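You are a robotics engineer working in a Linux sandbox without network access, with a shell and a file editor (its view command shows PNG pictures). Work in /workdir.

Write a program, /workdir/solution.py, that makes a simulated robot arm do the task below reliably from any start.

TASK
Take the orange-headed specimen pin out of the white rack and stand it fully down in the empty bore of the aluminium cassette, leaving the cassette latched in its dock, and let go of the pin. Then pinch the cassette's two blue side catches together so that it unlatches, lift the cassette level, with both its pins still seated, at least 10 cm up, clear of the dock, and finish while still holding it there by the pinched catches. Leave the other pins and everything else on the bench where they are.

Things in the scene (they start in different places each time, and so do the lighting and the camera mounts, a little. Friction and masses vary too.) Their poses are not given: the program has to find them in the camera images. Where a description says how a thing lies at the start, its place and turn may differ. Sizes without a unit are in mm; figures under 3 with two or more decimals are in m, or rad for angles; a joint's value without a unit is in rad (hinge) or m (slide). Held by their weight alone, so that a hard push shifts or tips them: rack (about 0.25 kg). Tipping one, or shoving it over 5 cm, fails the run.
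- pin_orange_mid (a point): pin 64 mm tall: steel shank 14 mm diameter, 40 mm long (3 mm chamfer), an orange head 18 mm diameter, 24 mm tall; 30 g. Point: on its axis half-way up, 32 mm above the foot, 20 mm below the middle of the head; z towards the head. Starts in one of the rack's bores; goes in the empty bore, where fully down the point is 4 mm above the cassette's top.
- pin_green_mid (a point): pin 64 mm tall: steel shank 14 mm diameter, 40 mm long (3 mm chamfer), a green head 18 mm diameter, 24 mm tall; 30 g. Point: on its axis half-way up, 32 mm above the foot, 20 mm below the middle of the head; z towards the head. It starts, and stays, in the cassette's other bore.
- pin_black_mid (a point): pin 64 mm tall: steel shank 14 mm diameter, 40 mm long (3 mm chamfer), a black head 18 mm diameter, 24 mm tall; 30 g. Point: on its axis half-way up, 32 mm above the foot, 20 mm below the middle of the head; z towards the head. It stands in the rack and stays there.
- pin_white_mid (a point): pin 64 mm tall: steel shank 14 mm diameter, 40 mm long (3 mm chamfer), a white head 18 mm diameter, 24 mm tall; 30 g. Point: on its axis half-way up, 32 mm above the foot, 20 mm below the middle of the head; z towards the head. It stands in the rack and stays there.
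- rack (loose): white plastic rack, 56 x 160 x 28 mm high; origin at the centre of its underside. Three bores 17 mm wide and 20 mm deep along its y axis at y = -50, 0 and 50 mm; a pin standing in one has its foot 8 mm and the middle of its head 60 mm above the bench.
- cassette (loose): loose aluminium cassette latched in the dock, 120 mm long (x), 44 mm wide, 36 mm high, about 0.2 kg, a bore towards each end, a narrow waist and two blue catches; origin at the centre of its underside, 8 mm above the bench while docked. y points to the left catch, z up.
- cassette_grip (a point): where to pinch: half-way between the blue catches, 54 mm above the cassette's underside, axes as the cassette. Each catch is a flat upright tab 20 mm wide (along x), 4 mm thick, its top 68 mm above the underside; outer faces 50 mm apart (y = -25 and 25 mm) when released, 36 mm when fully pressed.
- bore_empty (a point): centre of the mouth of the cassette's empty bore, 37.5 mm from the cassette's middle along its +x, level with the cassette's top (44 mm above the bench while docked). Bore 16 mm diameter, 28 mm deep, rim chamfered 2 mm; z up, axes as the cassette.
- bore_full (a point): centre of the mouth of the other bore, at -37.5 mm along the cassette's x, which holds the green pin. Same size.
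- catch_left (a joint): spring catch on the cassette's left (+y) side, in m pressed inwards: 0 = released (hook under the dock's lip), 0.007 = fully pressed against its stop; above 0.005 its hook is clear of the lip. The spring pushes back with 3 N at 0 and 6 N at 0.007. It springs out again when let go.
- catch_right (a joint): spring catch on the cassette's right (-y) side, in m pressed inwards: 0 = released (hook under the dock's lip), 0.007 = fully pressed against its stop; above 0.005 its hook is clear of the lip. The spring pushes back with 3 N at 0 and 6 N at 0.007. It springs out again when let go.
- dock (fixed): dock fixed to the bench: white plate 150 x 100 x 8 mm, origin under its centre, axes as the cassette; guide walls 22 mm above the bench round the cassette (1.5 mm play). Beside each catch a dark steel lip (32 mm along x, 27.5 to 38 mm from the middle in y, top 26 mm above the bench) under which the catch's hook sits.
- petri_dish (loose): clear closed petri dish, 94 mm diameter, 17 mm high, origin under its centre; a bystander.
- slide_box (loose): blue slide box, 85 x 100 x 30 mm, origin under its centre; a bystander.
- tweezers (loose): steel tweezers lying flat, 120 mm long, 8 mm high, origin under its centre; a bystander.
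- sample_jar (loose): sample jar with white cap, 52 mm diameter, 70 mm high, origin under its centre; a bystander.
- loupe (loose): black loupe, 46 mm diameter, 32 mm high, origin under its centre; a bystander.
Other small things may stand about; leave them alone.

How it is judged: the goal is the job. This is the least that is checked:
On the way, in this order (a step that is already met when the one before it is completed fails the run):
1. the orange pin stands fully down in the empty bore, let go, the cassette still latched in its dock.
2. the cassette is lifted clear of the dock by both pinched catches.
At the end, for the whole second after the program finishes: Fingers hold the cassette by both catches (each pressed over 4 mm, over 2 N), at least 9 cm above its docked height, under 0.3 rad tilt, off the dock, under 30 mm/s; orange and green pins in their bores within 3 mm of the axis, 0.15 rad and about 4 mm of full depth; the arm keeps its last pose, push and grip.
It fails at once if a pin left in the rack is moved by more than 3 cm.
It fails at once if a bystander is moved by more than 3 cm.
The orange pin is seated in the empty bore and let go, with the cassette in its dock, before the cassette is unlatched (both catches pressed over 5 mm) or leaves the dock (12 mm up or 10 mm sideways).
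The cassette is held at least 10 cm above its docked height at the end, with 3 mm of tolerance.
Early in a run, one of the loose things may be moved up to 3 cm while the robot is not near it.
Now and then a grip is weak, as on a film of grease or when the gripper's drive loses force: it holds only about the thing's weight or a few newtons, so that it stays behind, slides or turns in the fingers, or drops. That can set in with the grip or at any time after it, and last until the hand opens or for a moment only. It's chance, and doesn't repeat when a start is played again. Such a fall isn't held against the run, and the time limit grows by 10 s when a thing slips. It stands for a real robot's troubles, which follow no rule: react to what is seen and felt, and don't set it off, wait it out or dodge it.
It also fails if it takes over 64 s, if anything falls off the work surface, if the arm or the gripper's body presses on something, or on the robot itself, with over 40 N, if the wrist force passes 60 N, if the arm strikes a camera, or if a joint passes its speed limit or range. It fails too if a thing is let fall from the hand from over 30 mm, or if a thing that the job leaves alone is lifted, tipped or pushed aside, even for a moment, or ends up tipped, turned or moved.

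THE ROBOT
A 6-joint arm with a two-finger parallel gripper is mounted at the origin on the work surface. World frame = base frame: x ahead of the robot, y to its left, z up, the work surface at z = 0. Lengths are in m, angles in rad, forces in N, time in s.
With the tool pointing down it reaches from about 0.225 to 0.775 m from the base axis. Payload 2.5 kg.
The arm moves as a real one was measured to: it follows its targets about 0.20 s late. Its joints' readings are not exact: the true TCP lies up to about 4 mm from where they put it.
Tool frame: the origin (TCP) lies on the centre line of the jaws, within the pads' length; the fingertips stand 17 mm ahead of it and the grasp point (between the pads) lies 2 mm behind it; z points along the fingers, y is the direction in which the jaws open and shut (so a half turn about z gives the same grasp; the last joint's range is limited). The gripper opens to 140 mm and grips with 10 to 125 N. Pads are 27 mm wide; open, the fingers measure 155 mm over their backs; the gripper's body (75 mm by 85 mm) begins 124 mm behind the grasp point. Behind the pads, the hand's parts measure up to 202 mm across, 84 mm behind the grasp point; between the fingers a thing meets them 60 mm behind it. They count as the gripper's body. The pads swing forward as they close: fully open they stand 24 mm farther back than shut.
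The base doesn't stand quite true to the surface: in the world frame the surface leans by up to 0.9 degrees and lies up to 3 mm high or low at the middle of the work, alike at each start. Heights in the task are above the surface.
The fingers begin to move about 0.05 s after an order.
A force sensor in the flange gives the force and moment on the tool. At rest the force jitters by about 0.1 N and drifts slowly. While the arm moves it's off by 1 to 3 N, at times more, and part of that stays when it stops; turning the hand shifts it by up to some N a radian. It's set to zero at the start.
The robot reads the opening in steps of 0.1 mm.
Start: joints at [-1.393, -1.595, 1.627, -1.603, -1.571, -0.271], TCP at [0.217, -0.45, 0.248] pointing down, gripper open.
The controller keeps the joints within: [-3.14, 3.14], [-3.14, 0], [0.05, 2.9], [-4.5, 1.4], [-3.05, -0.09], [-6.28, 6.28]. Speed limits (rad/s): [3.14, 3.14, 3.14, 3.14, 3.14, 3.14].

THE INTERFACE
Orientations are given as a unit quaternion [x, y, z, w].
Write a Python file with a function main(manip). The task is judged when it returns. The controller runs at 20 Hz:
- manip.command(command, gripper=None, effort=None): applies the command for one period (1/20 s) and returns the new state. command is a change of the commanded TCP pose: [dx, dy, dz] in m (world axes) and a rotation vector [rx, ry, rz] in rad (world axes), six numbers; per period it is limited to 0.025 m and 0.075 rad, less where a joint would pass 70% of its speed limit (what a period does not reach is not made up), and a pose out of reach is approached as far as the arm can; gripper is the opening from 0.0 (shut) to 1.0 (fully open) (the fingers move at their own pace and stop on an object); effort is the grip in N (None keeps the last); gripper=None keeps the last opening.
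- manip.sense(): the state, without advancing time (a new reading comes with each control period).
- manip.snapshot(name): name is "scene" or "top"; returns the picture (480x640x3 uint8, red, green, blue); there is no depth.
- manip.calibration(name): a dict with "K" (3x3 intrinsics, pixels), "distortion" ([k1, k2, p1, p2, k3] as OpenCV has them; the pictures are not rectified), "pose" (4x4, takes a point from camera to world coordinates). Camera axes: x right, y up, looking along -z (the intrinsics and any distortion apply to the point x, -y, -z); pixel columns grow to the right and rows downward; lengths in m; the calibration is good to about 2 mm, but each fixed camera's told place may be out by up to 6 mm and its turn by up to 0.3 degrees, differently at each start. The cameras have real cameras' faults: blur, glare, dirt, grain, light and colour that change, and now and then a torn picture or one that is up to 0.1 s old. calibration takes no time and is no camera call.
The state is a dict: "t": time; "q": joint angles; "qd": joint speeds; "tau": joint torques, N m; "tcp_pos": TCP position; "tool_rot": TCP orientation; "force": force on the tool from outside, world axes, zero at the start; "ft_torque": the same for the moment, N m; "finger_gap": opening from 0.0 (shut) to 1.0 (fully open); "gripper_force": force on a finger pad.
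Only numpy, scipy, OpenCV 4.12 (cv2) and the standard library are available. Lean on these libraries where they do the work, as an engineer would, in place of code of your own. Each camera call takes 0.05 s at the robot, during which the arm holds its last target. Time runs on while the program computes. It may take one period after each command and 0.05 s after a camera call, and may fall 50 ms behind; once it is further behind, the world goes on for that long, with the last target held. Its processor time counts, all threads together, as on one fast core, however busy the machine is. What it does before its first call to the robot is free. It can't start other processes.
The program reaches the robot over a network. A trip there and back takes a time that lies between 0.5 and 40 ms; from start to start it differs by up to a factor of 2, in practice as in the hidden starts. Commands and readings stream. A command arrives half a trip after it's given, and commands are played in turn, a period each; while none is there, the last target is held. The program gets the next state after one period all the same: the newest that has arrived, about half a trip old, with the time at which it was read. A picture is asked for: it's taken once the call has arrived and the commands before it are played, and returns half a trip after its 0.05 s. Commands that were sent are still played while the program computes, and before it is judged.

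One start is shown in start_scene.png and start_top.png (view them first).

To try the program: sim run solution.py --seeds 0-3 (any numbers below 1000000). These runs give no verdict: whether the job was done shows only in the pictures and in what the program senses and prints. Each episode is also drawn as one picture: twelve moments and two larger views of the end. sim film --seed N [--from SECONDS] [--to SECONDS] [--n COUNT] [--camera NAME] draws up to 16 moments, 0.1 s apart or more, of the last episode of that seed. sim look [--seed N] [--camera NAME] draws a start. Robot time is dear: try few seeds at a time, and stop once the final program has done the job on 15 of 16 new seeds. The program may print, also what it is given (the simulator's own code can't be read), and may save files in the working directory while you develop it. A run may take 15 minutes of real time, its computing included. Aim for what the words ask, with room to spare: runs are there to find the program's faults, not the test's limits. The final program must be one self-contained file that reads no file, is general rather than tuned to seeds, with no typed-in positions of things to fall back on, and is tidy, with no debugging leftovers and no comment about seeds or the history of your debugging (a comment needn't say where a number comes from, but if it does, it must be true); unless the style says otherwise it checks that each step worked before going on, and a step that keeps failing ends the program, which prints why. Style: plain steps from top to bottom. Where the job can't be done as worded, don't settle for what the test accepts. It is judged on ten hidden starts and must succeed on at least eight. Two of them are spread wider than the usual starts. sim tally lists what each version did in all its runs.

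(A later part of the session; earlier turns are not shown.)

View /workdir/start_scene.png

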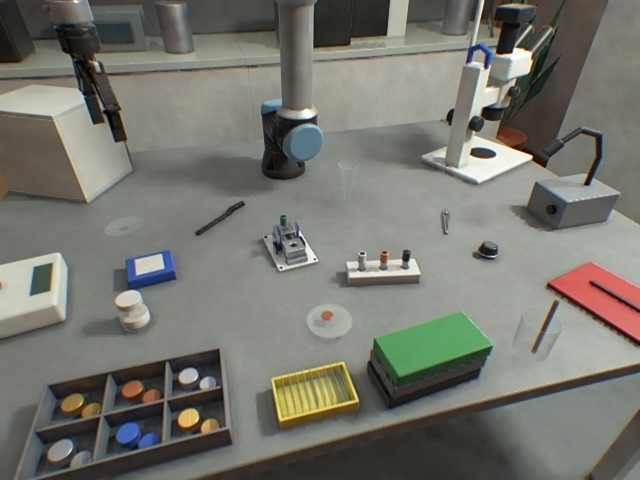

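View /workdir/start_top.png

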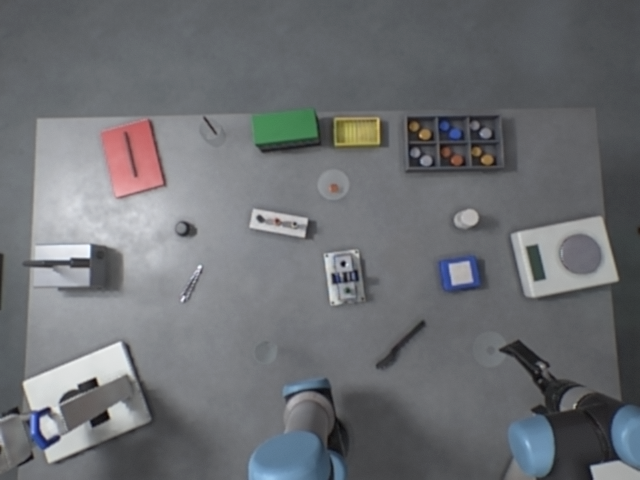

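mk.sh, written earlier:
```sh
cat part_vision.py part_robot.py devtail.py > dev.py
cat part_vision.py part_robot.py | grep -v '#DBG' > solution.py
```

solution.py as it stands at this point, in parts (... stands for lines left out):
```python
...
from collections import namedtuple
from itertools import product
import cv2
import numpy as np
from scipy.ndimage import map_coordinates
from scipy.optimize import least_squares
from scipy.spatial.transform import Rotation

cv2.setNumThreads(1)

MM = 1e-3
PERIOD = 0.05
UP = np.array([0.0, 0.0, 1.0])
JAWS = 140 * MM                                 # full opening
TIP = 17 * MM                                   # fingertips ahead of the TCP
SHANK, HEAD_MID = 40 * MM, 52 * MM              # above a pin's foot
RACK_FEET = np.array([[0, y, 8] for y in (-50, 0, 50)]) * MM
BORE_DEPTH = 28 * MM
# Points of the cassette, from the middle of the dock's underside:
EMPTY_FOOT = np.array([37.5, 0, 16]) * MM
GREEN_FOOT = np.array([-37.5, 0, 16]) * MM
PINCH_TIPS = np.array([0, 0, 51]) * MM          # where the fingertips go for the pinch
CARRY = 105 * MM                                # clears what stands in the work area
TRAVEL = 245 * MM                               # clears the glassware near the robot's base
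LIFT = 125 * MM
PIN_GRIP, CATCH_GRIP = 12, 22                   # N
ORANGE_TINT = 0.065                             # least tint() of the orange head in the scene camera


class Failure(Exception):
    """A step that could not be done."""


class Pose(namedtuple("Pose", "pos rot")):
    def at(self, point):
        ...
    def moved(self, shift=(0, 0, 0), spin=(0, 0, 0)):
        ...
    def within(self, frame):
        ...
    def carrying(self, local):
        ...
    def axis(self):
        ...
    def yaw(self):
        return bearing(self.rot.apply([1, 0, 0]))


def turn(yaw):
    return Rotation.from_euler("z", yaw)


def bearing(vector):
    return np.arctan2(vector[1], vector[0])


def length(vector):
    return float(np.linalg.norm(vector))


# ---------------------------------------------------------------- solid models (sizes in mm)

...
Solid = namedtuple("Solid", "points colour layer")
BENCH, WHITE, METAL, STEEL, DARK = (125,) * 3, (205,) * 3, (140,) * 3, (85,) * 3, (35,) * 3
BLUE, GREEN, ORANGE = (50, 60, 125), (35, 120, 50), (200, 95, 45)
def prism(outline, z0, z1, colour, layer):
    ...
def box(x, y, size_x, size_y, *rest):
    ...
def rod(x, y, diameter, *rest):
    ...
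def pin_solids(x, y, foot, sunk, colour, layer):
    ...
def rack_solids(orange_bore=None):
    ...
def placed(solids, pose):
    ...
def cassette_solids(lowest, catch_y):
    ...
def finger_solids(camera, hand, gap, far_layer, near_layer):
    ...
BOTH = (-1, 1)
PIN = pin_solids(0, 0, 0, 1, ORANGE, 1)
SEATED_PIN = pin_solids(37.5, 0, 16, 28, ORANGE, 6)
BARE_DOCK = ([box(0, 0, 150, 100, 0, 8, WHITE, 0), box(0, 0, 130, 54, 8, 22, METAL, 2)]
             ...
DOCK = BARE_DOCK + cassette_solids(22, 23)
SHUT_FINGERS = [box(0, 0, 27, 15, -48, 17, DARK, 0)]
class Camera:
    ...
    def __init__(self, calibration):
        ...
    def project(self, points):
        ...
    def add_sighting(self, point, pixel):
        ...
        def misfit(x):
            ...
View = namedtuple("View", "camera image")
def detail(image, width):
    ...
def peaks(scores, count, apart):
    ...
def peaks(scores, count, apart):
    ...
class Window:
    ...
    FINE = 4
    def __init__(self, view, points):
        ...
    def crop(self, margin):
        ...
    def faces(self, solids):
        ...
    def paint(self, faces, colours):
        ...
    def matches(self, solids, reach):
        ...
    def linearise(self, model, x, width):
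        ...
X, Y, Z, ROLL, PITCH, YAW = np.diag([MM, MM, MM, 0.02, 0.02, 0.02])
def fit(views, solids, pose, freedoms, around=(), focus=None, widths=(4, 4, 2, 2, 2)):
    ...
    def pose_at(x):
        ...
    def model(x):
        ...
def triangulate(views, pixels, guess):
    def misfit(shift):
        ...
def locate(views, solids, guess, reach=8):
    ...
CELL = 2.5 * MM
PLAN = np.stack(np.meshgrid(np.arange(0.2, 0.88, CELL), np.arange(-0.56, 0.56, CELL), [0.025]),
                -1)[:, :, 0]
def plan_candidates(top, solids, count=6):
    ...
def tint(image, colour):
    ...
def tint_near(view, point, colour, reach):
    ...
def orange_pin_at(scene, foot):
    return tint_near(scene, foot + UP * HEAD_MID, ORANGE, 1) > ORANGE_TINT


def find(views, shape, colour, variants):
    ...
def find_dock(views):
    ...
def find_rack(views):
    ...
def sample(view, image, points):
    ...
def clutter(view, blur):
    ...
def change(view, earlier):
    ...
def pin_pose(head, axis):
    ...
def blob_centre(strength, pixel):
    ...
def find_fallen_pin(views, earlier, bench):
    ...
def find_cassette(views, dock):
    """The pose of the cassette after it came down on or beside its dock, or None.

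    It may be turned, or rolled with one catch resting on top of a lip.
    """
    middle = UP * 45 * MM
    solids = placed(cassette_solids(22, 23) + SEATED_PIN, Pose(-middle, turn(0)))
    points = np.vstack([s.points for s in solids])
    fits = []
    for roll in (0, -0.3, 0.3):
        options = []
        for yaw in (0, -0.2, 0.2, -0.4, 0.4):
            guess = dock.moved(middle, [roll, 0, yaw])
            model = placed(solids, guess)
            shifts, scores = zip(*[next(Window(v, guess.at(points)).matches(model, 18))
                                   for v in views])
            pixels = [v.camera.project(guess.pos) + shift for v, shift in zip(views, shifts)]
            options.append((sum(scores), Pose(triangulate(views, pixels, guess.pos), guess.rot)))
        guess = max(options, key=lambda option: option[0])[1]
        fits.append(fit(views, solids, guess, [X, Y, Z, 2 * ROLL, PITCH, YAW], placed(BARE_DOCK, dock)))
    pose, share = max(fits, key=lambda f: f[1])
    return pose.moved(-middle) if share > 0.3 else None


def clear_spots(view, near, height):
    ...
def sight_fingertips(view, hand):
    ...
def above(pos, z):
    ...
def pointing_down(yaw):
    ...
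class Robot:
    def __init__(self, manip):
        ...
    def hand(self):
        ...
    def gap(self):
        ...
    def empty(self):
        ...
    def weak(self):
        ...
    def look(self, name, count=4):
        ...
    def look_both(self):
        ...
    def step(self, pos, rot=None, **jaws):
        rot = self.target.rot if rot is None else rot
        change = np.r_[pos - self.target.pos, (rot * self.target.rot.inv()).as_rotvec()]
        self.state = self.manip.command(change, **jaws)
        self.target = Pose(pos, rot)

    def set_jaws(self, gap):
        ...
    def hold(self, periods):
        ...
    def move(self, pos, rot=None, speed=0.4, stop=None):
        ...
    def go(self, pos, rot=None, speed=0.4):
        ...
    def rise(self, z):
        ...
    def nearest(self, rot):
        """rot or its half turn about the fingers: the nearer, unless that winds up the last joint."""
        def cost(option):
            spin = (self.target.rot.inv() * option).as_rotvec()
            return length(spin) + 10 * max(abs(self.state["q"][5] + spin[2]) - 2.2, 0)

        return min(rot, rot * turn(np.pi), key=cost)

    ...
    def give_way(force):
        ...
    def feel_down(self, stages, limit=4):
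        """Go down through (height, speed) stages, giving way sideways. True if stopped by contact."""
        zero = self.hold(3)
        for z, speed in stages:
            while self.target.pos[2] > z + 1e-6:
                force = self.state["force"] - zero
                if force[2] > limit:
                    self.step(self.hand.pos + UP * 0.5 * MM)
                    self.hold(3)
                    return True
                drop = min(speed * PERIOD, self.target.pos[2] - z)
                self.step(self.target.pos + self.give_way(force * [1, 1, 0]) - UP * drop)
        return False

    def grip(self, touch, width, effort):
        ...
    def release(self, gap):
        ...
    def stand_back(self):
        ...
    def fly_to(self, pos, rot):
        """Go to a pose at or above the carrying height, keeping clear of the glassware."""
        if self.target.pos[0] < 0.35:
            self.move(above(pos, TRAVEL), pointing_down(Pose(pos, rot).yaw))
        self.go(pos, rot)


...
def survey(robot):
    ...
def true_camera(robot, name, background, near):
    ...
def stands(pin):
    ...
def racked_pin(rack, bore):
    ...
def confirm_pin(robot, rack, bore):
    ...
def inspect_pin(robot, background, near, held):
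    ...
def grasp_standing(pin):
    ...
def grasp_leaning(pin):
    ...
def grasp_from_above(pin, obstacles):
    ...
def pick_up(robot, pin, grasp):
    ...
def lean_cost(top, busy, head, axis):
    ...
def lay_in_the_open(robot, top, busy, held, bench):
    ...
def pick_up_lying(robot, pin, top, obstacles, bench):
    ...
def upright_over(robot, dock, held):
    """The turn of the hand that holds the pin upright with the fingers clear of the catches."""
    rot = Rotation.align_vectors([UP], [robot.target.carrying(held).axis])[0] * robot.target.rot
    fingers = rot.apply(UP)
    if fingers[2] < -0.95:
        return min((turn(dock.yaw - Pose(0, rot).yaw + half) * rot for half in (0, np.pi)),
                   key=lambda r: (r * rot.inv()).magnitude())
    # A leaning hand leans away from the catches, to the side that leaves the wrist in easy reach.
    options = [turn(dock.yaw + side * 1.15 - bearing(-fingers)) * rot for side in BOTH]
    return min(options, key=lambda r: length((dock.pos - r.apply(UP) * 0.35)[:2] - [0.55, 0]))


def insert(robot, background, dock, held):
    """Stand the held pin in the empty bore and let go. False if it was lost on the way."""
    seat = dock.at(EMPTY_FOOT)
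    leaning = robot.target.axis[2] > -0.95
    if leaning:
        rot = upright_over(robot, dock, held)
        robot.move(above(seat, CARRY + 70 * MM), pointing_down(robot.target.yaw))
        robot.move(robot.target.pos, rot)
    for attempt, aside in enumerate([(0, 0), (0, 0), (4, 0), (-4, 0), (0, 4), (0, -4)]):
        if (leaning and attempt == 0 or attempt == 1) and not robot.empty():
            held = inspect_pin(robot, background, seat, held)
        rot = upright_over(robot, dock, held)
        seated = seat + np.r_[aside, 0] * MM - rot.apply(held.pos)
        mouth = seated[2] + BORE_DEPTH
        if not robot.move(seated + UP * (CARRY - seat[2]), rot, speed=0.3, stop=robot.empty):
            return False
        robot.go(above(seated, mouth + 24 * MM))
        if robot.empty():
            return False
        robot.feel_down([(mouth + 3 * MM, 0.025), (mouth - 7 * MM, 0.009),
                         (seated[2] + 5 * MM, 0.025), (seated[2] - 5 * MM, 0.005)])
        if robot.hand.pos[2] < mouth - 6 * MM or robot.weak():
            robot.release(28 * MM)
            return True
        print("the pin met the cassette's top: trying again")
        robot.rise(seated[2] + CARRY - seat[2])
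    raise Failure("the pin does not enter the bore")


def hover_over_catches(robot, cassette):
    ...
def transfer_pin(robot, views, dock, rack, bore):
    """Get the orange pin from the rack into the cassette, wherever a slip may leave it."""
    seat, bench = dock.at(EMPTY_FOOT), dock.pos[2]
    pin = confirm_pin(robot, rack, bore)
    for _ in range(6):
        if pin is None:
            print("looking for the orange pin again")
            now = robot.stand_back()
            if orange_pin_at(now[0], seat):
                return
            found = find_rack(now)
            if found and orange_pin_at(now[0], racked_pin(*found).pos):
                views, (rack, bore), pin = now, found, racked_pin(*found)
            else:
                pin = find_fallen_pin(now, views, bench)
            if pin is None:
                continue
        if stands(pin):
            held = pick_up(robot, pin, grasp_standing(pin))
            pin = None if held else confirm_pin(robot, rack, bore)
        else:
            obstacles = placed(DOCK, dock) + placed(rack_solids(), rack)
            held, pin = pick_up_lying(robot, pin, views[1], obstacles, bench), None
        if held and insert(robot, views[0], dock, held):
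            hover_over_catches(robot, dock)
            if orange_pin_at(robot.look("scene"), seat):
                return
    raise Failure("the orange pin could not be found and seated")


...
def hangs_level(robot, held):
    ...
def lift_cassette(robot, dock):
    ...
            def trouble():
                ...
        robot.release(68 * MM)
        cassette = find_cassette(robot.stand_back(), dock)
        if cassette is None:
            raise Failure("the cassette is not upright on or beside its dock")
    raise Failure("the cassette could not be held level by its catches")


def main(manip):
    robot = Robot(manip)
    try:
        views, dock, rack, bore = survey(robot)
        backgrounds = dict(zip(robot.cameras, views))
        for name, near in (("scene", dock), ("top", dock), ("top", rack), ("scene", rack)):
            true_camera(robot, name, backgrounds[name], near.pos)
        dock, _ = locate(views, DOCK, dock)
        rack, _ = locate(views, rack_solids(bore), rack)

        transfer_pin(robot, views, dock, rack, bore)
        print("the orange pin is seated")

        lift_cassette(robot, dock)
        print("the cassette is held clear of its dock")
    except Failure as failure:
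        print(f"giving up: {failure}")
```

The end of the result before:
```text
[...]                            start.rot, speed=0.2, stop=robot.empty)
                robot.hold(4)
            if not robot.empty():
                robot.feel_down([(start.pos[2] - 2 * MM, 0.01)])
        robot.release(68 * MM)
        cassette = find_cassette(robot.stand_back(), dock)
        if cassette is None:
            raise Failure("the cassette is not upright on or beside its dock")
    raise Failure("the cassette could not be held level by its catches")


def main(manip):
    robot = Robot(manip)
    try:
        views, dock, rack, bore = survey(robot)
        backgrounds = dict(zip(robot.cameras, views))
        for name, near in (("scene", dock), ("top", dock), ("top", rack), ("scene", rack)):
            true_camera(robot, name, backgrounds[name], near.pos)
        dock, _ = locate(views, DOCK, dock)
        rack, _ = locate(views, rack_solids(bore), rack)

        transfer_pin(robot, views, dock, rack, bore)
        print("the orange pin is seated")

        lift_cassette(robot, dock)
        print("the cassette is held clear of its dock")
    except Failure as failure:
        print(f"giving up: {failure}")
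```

```bash
cd /workdir; python3 - <<'E'
s=open('part_robot.py').read()
s=s.replace('''        change = np.r_[pos - self.target.pos, (rot * self.target.rot.inv()).as_rotvec()]
        self.state = self.manip.command(change, **jaws)
        self.target = Pose(pos, rot)
''','''        shift = pos - self.target.pos
        shift *= min(1, MAX_STEP / (length(shift) + 1e-9))
        spin = (rot * self.target.rot.inv()).as_rotvec()
        self.state = self.manip.command(np.r_[shift, spin], **jaws)
        self.target = Pose(self.target.pos + shift, rot)
''')
s=s.replace('''            if found and orange_pin_at(now[0], racked_pin(*found).pos):
                views, (rack, bore), pin = now, found, racked_pin(*found)
''','''            pin = found and racked_pin(*found)
            if (pin and orange_pin_at(now[0], pin.pos)
                    and length(pin.pos - racked_pin(rack, bore).pos) < 42 * MM):   # no neighbour
                views, (rack, bore) = now, found
''').replace("# no neighbour","# not a neighbour")
s=s.replace("Pose(0, rot).yaw","yaw_of(rot)").replace("Pose(pos, rot).yaw","yaw_of(rot)")
s=s.replace('"""rot or its half turn about the fingers: the nearer, unless that winds up the last joint."""','"""rot or its half turn about the fingers: the nearer, unless it winds up the wrist."""')
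s=s.replace('"""Go down through (height, speed) stages, giving way sideways. True if stopped by contact."""','"""Go down by (height, speed) stages, giving way sideways. True if stopped by contact."""')
s=s.replace('''        if (leaning and attempt == 0 or attempt == 1) and not robot.empty():
''','''        unsure = attempt == 1 or (leaning and attempt == 0)
        if unsure and not robot.empty():
''')
a=s.index("def main(")
s=s[:a]+'''def main(manip):
    robot = Robot(manip)
    try:
        # 1. Find the dock and the rack.
        views, dock, rack, bore = survey(robot)

        # 2. True both cameras beside each of them, and measure both again.
        scene, top = views
        true_camera(robot, "scene", scene, dock.pos)
        true_camera(robot, "top", top, dock.pos)
        true_camera(robot, "top", top, rack.pos)
        true_camera(robot, "scene", scene, rack.pos)
        dock, _ = locate(views, DOCK, dock)
        rack, _ = locate(views, rack_solids(bore), rack)
        print("  dock", dock.pos, dock.yaw, "rack", rack.pos, rack.yaw, robot.state["t"]) #DBG

        # 3. Stand the orange pin in the empty bore and let go.
        transfer_pin(robot, views, dock, rack, bore)
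        print("the orange pin is seated")

        # 4. Pinch the catches, lift the cassette and keep holding it.
        lift_cassette(robot, dock)
        print("the cassette is held clear of its dock")
    except Failure as failure:
        print(f"giving up: {failure}")
'''
open('part_robot.py','w').write(s)
s=open('part_vision.py').read()
s=s.replace("PERIOD = 0.05\n","PERIOD = 0.05\nMAX_STEP = 24 * MM                              # per period, just under the controller's limit\n")
s=s.replace("        return bearing(self.rot.apply([1, 0, 0]))","        return yaw_of(self.rot)")
s=s.replace("def length(vector)","def yaw_of(rot):\n    return bearing(rot.apply([1, 0, 0]))\n\n\ndef length(vector)")
s=s.replace("ORANGE, 1) > ORANGE_TINT","ORANGE, 2) > ORANGE_TINT")
s=s.replace("# least tint() of the orange head in the scene camera","# a tint() above this counts as orange")
s=s.replace('''        fits.append(fit(views, solids, guess, [X, Y, Z, 2 * ROLL, PITCH, YAW], placed(BARE_DOCK, dock)))''','''        fits.append(fit(views, solids, guess, [X, Y, Z, 2 * ROLL, PITCH, YAW],
                        around=placed(BARE_DOCK, dock)))''')
open('part_vision.py','w').write(s)
E
sh mk.sh; awk 'length>100{print FILENAME": "FNR}' solution.py; python3 -m pyflakes solution.py 2>&1 | head; grep -nE 'DBG|LOG|MARK|seed' solution.py; sim run solution.py --seeds 200-207
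```

```text
seed 200: ran (32.52 s, 0.92 s of it while the program computed)
  peaks (forces smoothed over 0.04 s; joint_speed as a share of its limit): {'wrist_N': 9.56, 'joint_speed': 0.64}
  printed:
    the orange pin is seated
    the cassette is held clear of its dock
seed 201: ran (34.24 s, 1.02 s of it while the program computed)
  peaks (forces smoothed over 0.04 s; joint_speed as a share of its limit): {'wrist_N': 7.6, 'joint_speed': 0.62}
  printed:
    the orange pin is seated
    the cassette is held clear of its dock
seed 202: ran (33.77 s, 1.05 s of it while the program computed)
  peaks (forces smoothed over 0.04 s; joint_speed as a share of its limit): {'wrist_N': 9.32, 'joint_speed': 0.64}
  printed:
    the orange pin is seated
    the cassette is held clear of its dock
seed 203: ran (32.46 s, 0.92 s of it while the program computed)
  peaks (forces smoothed over 0.04 s; joint_speed as a share of its limit): {'wrist_N': 8.5, 'joint_speed': 0.61}
  printed:
    the orange pin is seated
    the cassette is held clear of its dock
seed 204: ran (33.42 s, 0.92 s of it while the program computed)
  peaks (forces smoothed over 0.04 s; joint_speed as a share of its limit): {'wrist_N': 8.57, 'joint_speed': 0.62}
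  printed:
    the orange pin is seated
    the cassette is held clear of its dock
seed 205: ran (33.44 s, 1.05 s of it while the program computed)
  peaks (forces smoothed over 0.04 s; joint_speed as a share of its limit): {'wrist_N': 8.28, 'joint_speed': 0.63}
  printed:
    the orange pin is seated
    the cassette is held clear of its dock
seed 206: ran (34.53 s, 1.18 s of it while the program computed)
  peaks (forces smoothed over 0.04 s; joint_speed as a share of its limit): {'wrist_N': 8.65, 'joint_speed': 0.61}
  printed:
    the orange pin is seated
    the cassette is held clear of its dock
seed 207: ran (35.0 s, 0.95 s of it while the program computed)
  peaks (forces smoothed over 0.04 s; joint_speed as a share of its limit): {'wrist_N': 6.97, 'joint_speed': 0.59}
  printed:
    the orange pin is seated
    the cassette is held clear of its dock
seed 200 drawn, picture: /workdir/pics/film_105_200.png
seed 201 drawn, picture: /workdir/pics/film_105_201.png
seed 202 drawn, picture: /workdir/pics/film_105_202.png
seed 203 drawn, picture: /workdir/pics/film_105_203.png
seed 204 drawn, picture: /workdir/pics/film_105_204.png
seed 205 drawn, picture: /workdir/pics/film_105_205.png
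seed 206 drawn, picture: /workdir/pics/film_105_206.png
seed 207 drawn, picture: /workdir/pics/film_105_207.png
8 run
```

```bash
cd /workdir; sim run solution.py --seeds 208-215 | grep -v drawn; cat > mont.py <<'E'
import cv2,glob,numpy as np
for name,rg in(('a',range(200,208)),('b',range(208,216))):
    T=[]
    for s in rg:
        im=cv2.imread(sorted(glob.glob(f'pics/film_*_{s}.png'))[-1])
        a=cv2.resize(im[:225,:300],(600,450),interpolation=cv2.INTER_CUBIC)[100:330,80:520];b=im[675:1125,600:][100:330,80:520]
        t=cv2.resize(np.hstack([a,b]),None,fx=1.15,fy=1.15,interpolation=cv2.INTER_CUBIC);cv2.putText(t,str(s),(5,20),0,.7,(0,255,255),2);T.append(t)
    cv2.imwrite(f'end_{name}.png',np.vstack([np.hstack(T[i:i+2]) for i in range(0,8,2)]))
E
python3 mont.py
```

View /workdir/end_a.png

View /workdir/end_b.png

```text
seed 208: ran (32.37 s, 1.08 s of it while the program computed)
  peaks (forces smoothed over 0.04 s; joint_speed as a share of its limit): {'wrist_N': 7.25, 'joint_speed': 0.63}
  printed:
    the orange pin is seated
    the cassette is held clear of its dock
seed 209: ran (32.24 s, 1.16 s of it while the program computed)
  peaks (forces smoothed over 0.04 s; joint_speed as a share of its limit): {'wrist_N': 8.89, 'joint_speed': 0.63}
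  printed:
    the orange pin is seated
    the cassette is held clear of its dock
seed 210: ran (32.62 s, 1.15 s of it while the program computed)
  peaks (forces smoothed over 0.04 s; joint_speed as a share of its limit): {'wrist_N': 7.04, 'joint_speed': 0.63}
  printed:
    the orange pin is seated
    the cassette is held clear of its dock
seed 211: ran (33.65 s, 1.0 s of it while the program computed)
  peaks (forces smoothed over 0.04 s; joint_speed as a share of its limit): {'wrist_N': 8.49, 'joint_speed': 0.61}
  printed:
    the orange pin is seated
    the cassette is held clear of its dock
seed 212: ran (33.98 s, 0.94 s of it while the program computed)
  peaks (forces smoothed over 0.04 s; joint_speed as a share of its limit): {'wrist_N': 7.98, 'joint_speed': 0.63}
  printed:
    the orange pin is seated
    the cassette is held clear of its dock
seed 213: ran (35.29 s, 0.94 s of it while the program computed)
  peaks (forces smoothed over 0.04 s; joint_speed as a share of its limit): {'wrist_N': 19.58, 'joint_speed': 0.61}
  printed:
    the orange pin is seated
    the cassette is held clear of its dock
seed 214: ran (32.72 s, 1.08 s of it while the program computed)
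  peaks (forces smoothed over 0.04 s; joint_speed as a share of its limit): {'wrist_N': 7.33, 'joint_speed': 0.63}
  printed:
    the orange pin is seated
    the cassette is held clear of its dock
seed 215: ran (32.95 s, 0.95 s of it while the program computed)
  peaks (forces smoothed over 0.04 s; joint_speed as a share of its limit): {'wrist_N': 10.54, 'joint_speed': 0.63}
  printed:
    the orange pin is seated
    the cassette is held clear of its dock
8 run
```

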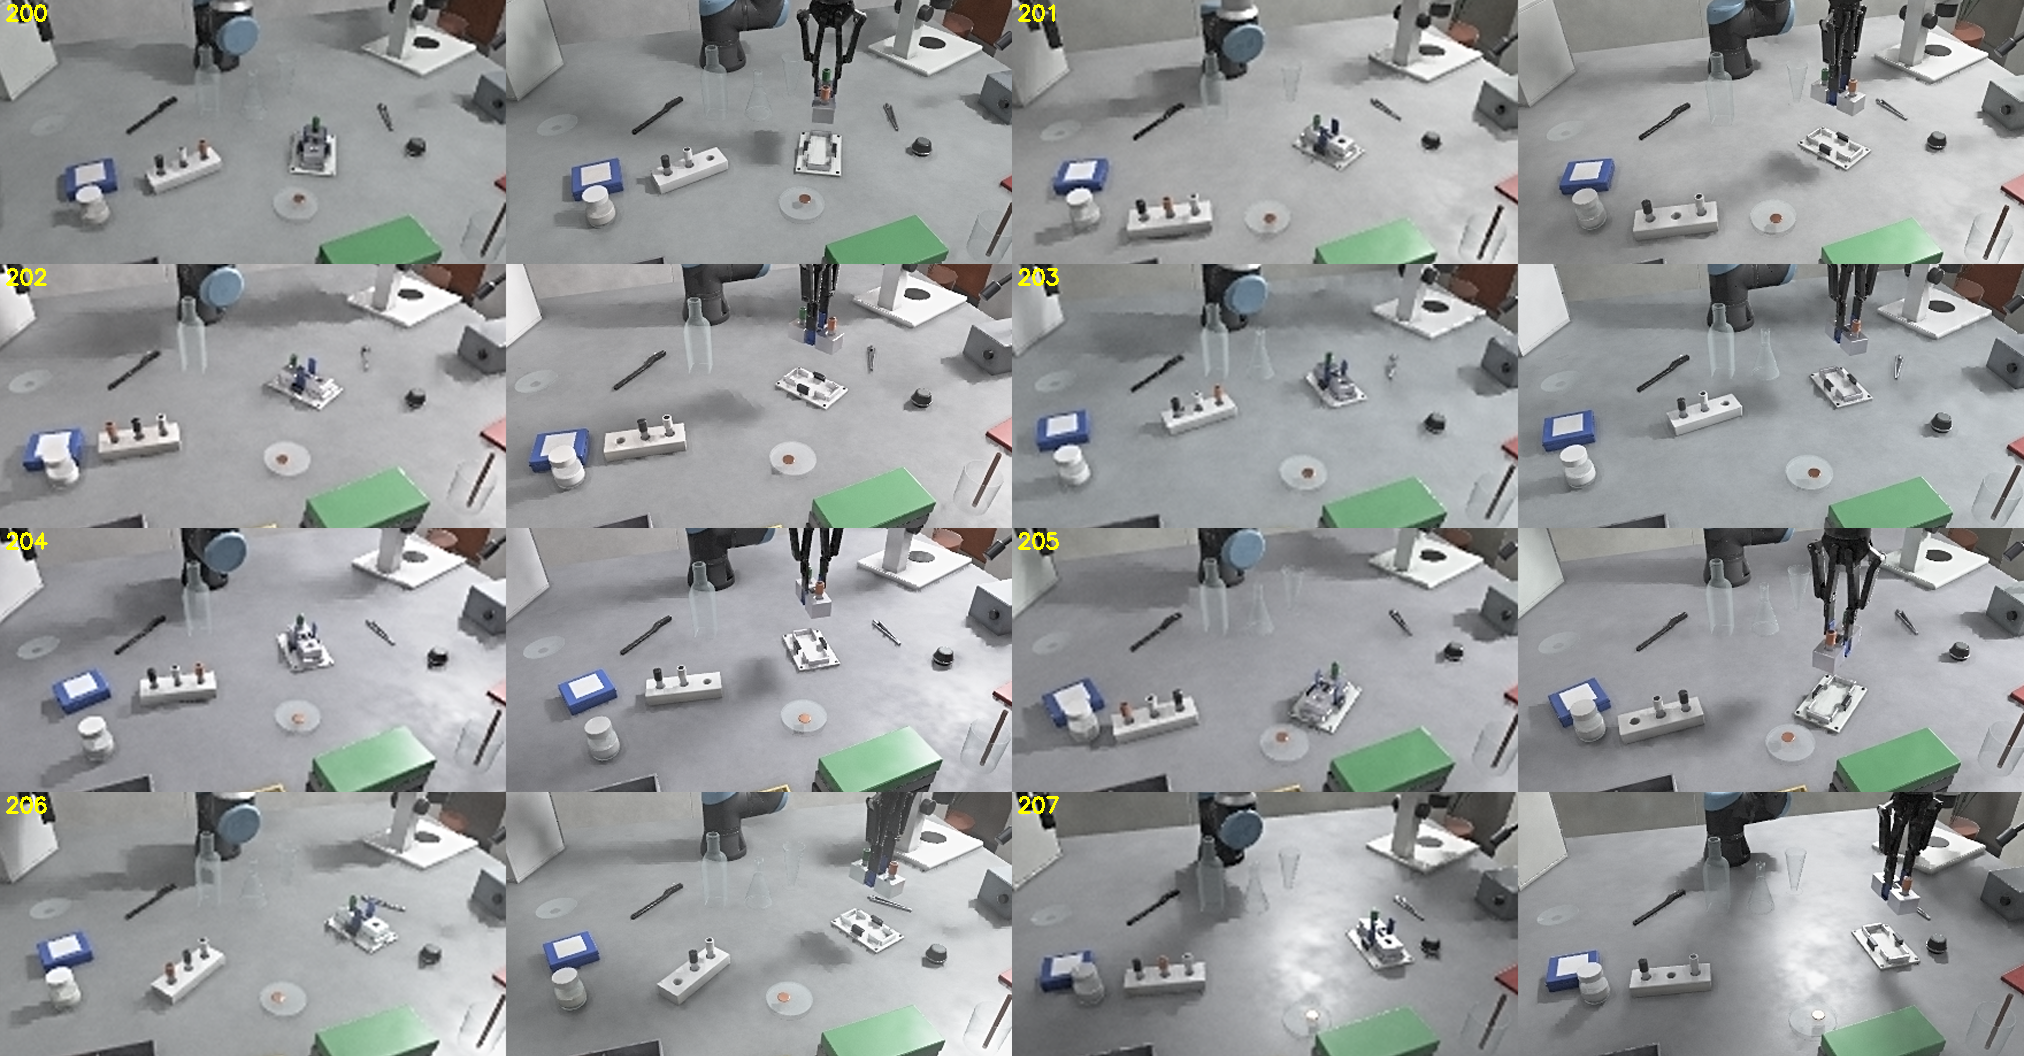

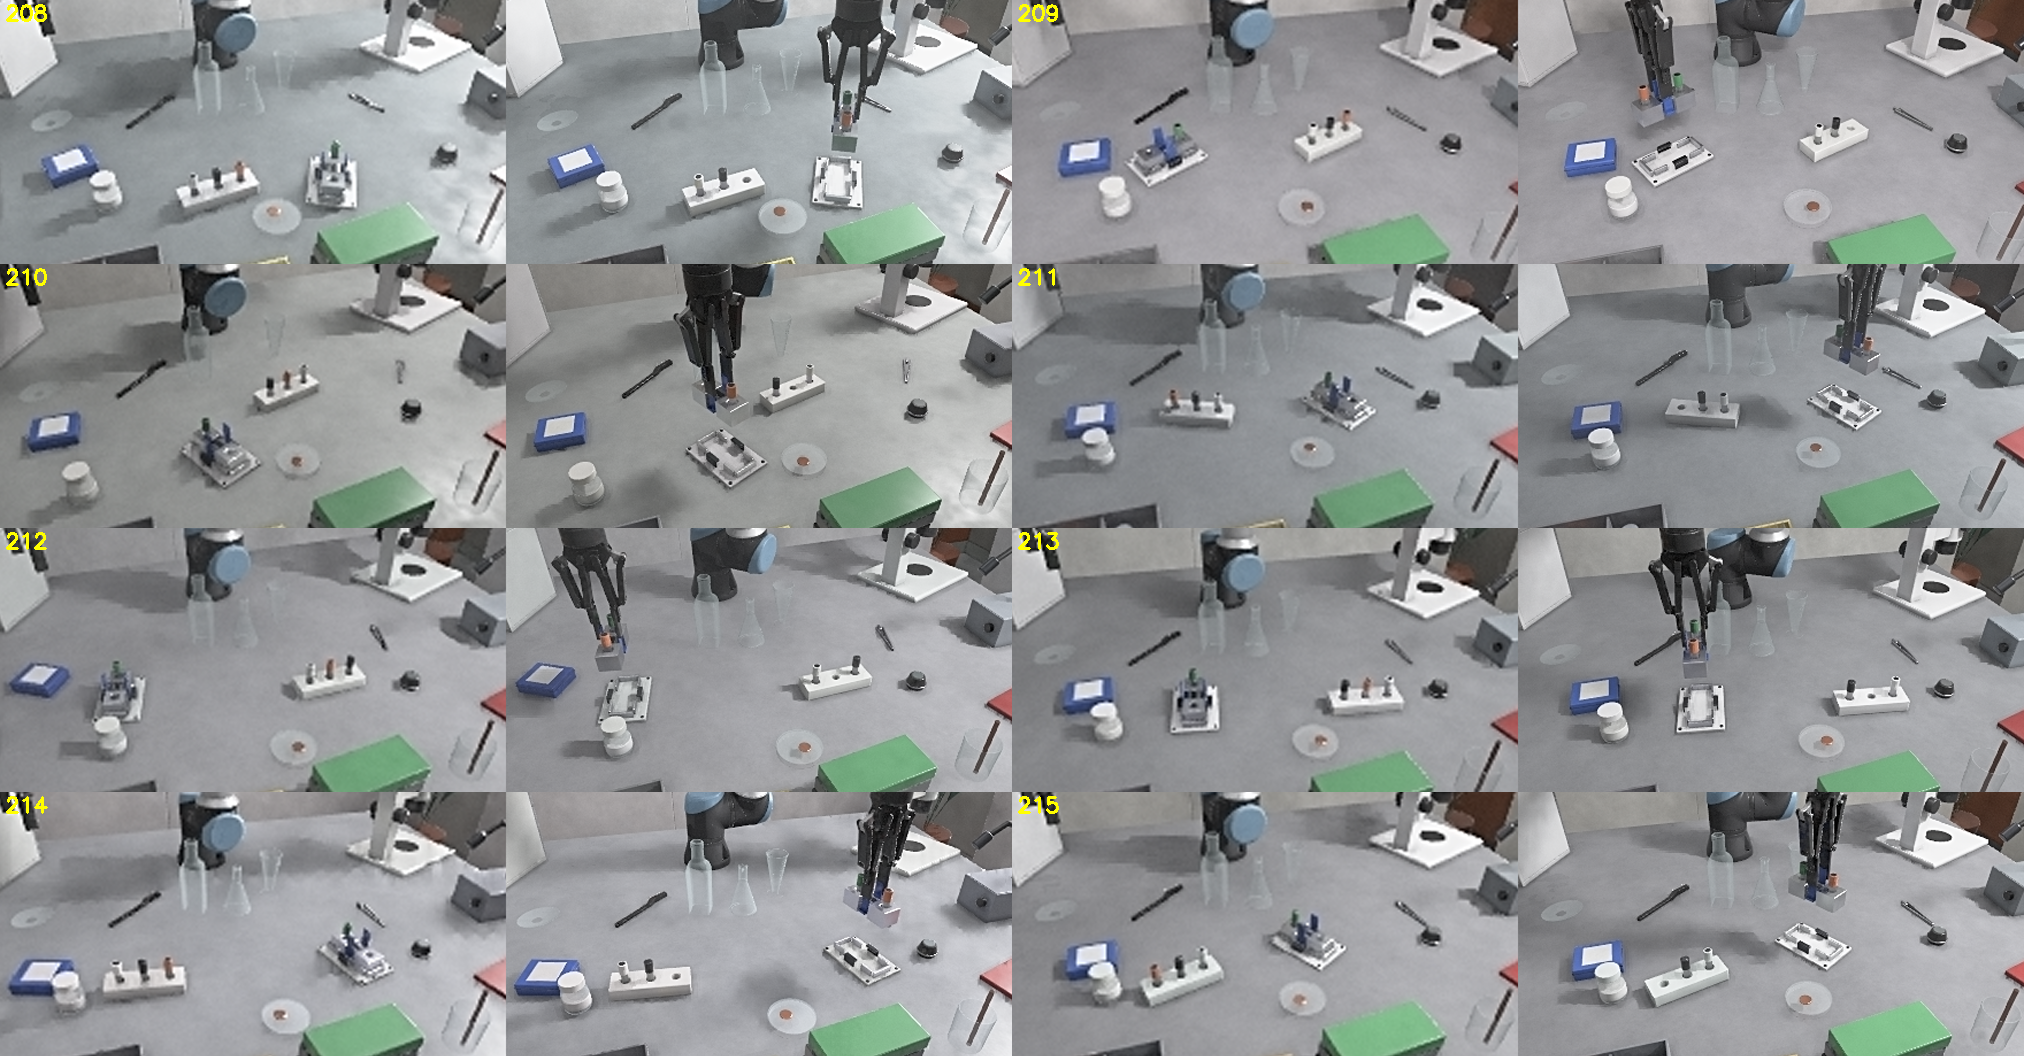

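```bash
cd /workdir; cat > t14.py <<'E'
import pickle,numpy as np,solution as S
from scipy.spatial.transform import Rotation
# replay recorded pictures through the last-edited search branch
for k in (33,23,31):
    R=pickle.load(open('data/r%03d.pk'%k,'rb'));F=R['shots'];C={n:S.Camera(R[n]) for n in('scene','top')}
    G=lambda i:S.View(C[F[i][0]],np.mean([s[1] for s in F[i:i+4]],0).astype(np.float32))
    V=[G(0),G(4)]
    for i in (8,12,16,20):
        v=G(i);s=F[i+3][2];h=S.Pose(s['tcp_pos'],Rotation.from_quat(s['tool_rot']));v.camera.add_sighting(h.at(S.UP*S.TIP),S.sight_fingertips(v,h))
    class Rb: stand_back=lambda s:[G(28),G(32)]
    def stop(r,pin,*a): print(k,'stands' if S.stands(pin) else 'lying',pin.pos.round(3));raise StopIteration
    S.confirm_pin=lambda *a:None;S.pick_up=S.pick_up_lying=stop
    try:S.transfer_pin(Rb(),V,S.find_dock(V)[0],*S.find_rack(V))
    except StopIteration:pass
E
python3 t14.py; sim tally | tail -30; mkdir -p dev; mv t[0-9]*.py t11.out dev*.py part_*.py inj.py mk*.sh exp1.py grab.py view*.py v3.py common.py lg.py sh.py mont.py z.png *_m.png end_*.png data dev/; ls; wc -l solution.py
```

```text
looking for the orange pin again
33 stands [ 0.391 -0.272  0.009]
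looking for the orange pin again
23 lying [0.553 0.058 0.007]
looking for the orange pin again
31 lying [0.462 0.129 0.008]
versions 1-6: 37 runs
version 7, dev_droppin.py: 3 runs, on seeds 12-14; peak wrist force 12 N, highest fall 72 mm, largest shift of a thing to be left alone 0 mm
version 8, dev_droppin.py: 3 runs, on seeds 12-14; peak wrist force 20 N, highest fall 83 mm, largest shift of a thing to be left alone 1 mm
version 9, dev_droppin.py: 2 runs, on seeds 14-15; peak wrist force 9 N, highest fall 79 mm, largest shift of a thing to be left alone 0 mm
version 10, dev_dropcas.py: 3 runs, on seeds 16-17,19; peak wrist force 11 N, highest fall 74 mm, largest shift of a thing to be left alone 0 mm
version 11, dev_droppin.py: 1 runs, on seeds 14; peak wrist force 10 N, highest fall 71 mm, largest shift of a thing to be left alone 0 mm
version 12, dev_dropcas.py: 2 runs, on seeds 16,18; peak wrist force 9 N, highest fall 72 mm, largest shift of a thing to be left alone 1 mm
version 13, dev_droppin.py: 3 runs, on seeds 14,20-21; peak wrist force 13 N, highest fall 73 mm, largest shift of a thing to be left alone 1 mm
version 14, grab.py: 40 runs, on seeds 100-139; peak wrist force 0 N, highest fall 0 mm, largest shift of a thing to be left alone 0 mm
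version 15, dev_misc.py: 1 runs, on seeds 21; peak wrist force 8 N, highest fall 0 mm, largest shift of a thing to be left alone 0 mm
version 16, dev_miss.py: 1 runs, on seeds 22; peak wrist force 10 N, highest fall 0 mm, largest shift of a thing to be left alone 0 mm
version 17, dev_misc.py: 1 runs, on seeds 23; peak wrist force 11 N, highest fall 0 mm, largest shift of a thing to be left alone 0 mm
version 18, solution.py as it stands: 16 runs, on seeds 200-215; peak wrist force 20 N, highest fall 0 mm, largest shift of a thing to be left alone 1 mm
dev
pics
solution.py
start_scene.png
start_top.png
vis.py
1017 solution.py
```

```bash
cd /workdir; mv vis.py dev/; python3 -c "import solution; print(solution.main)"; rm -rf __pycache__
```

```text
<function main at 0x7f4a3105c540>
```

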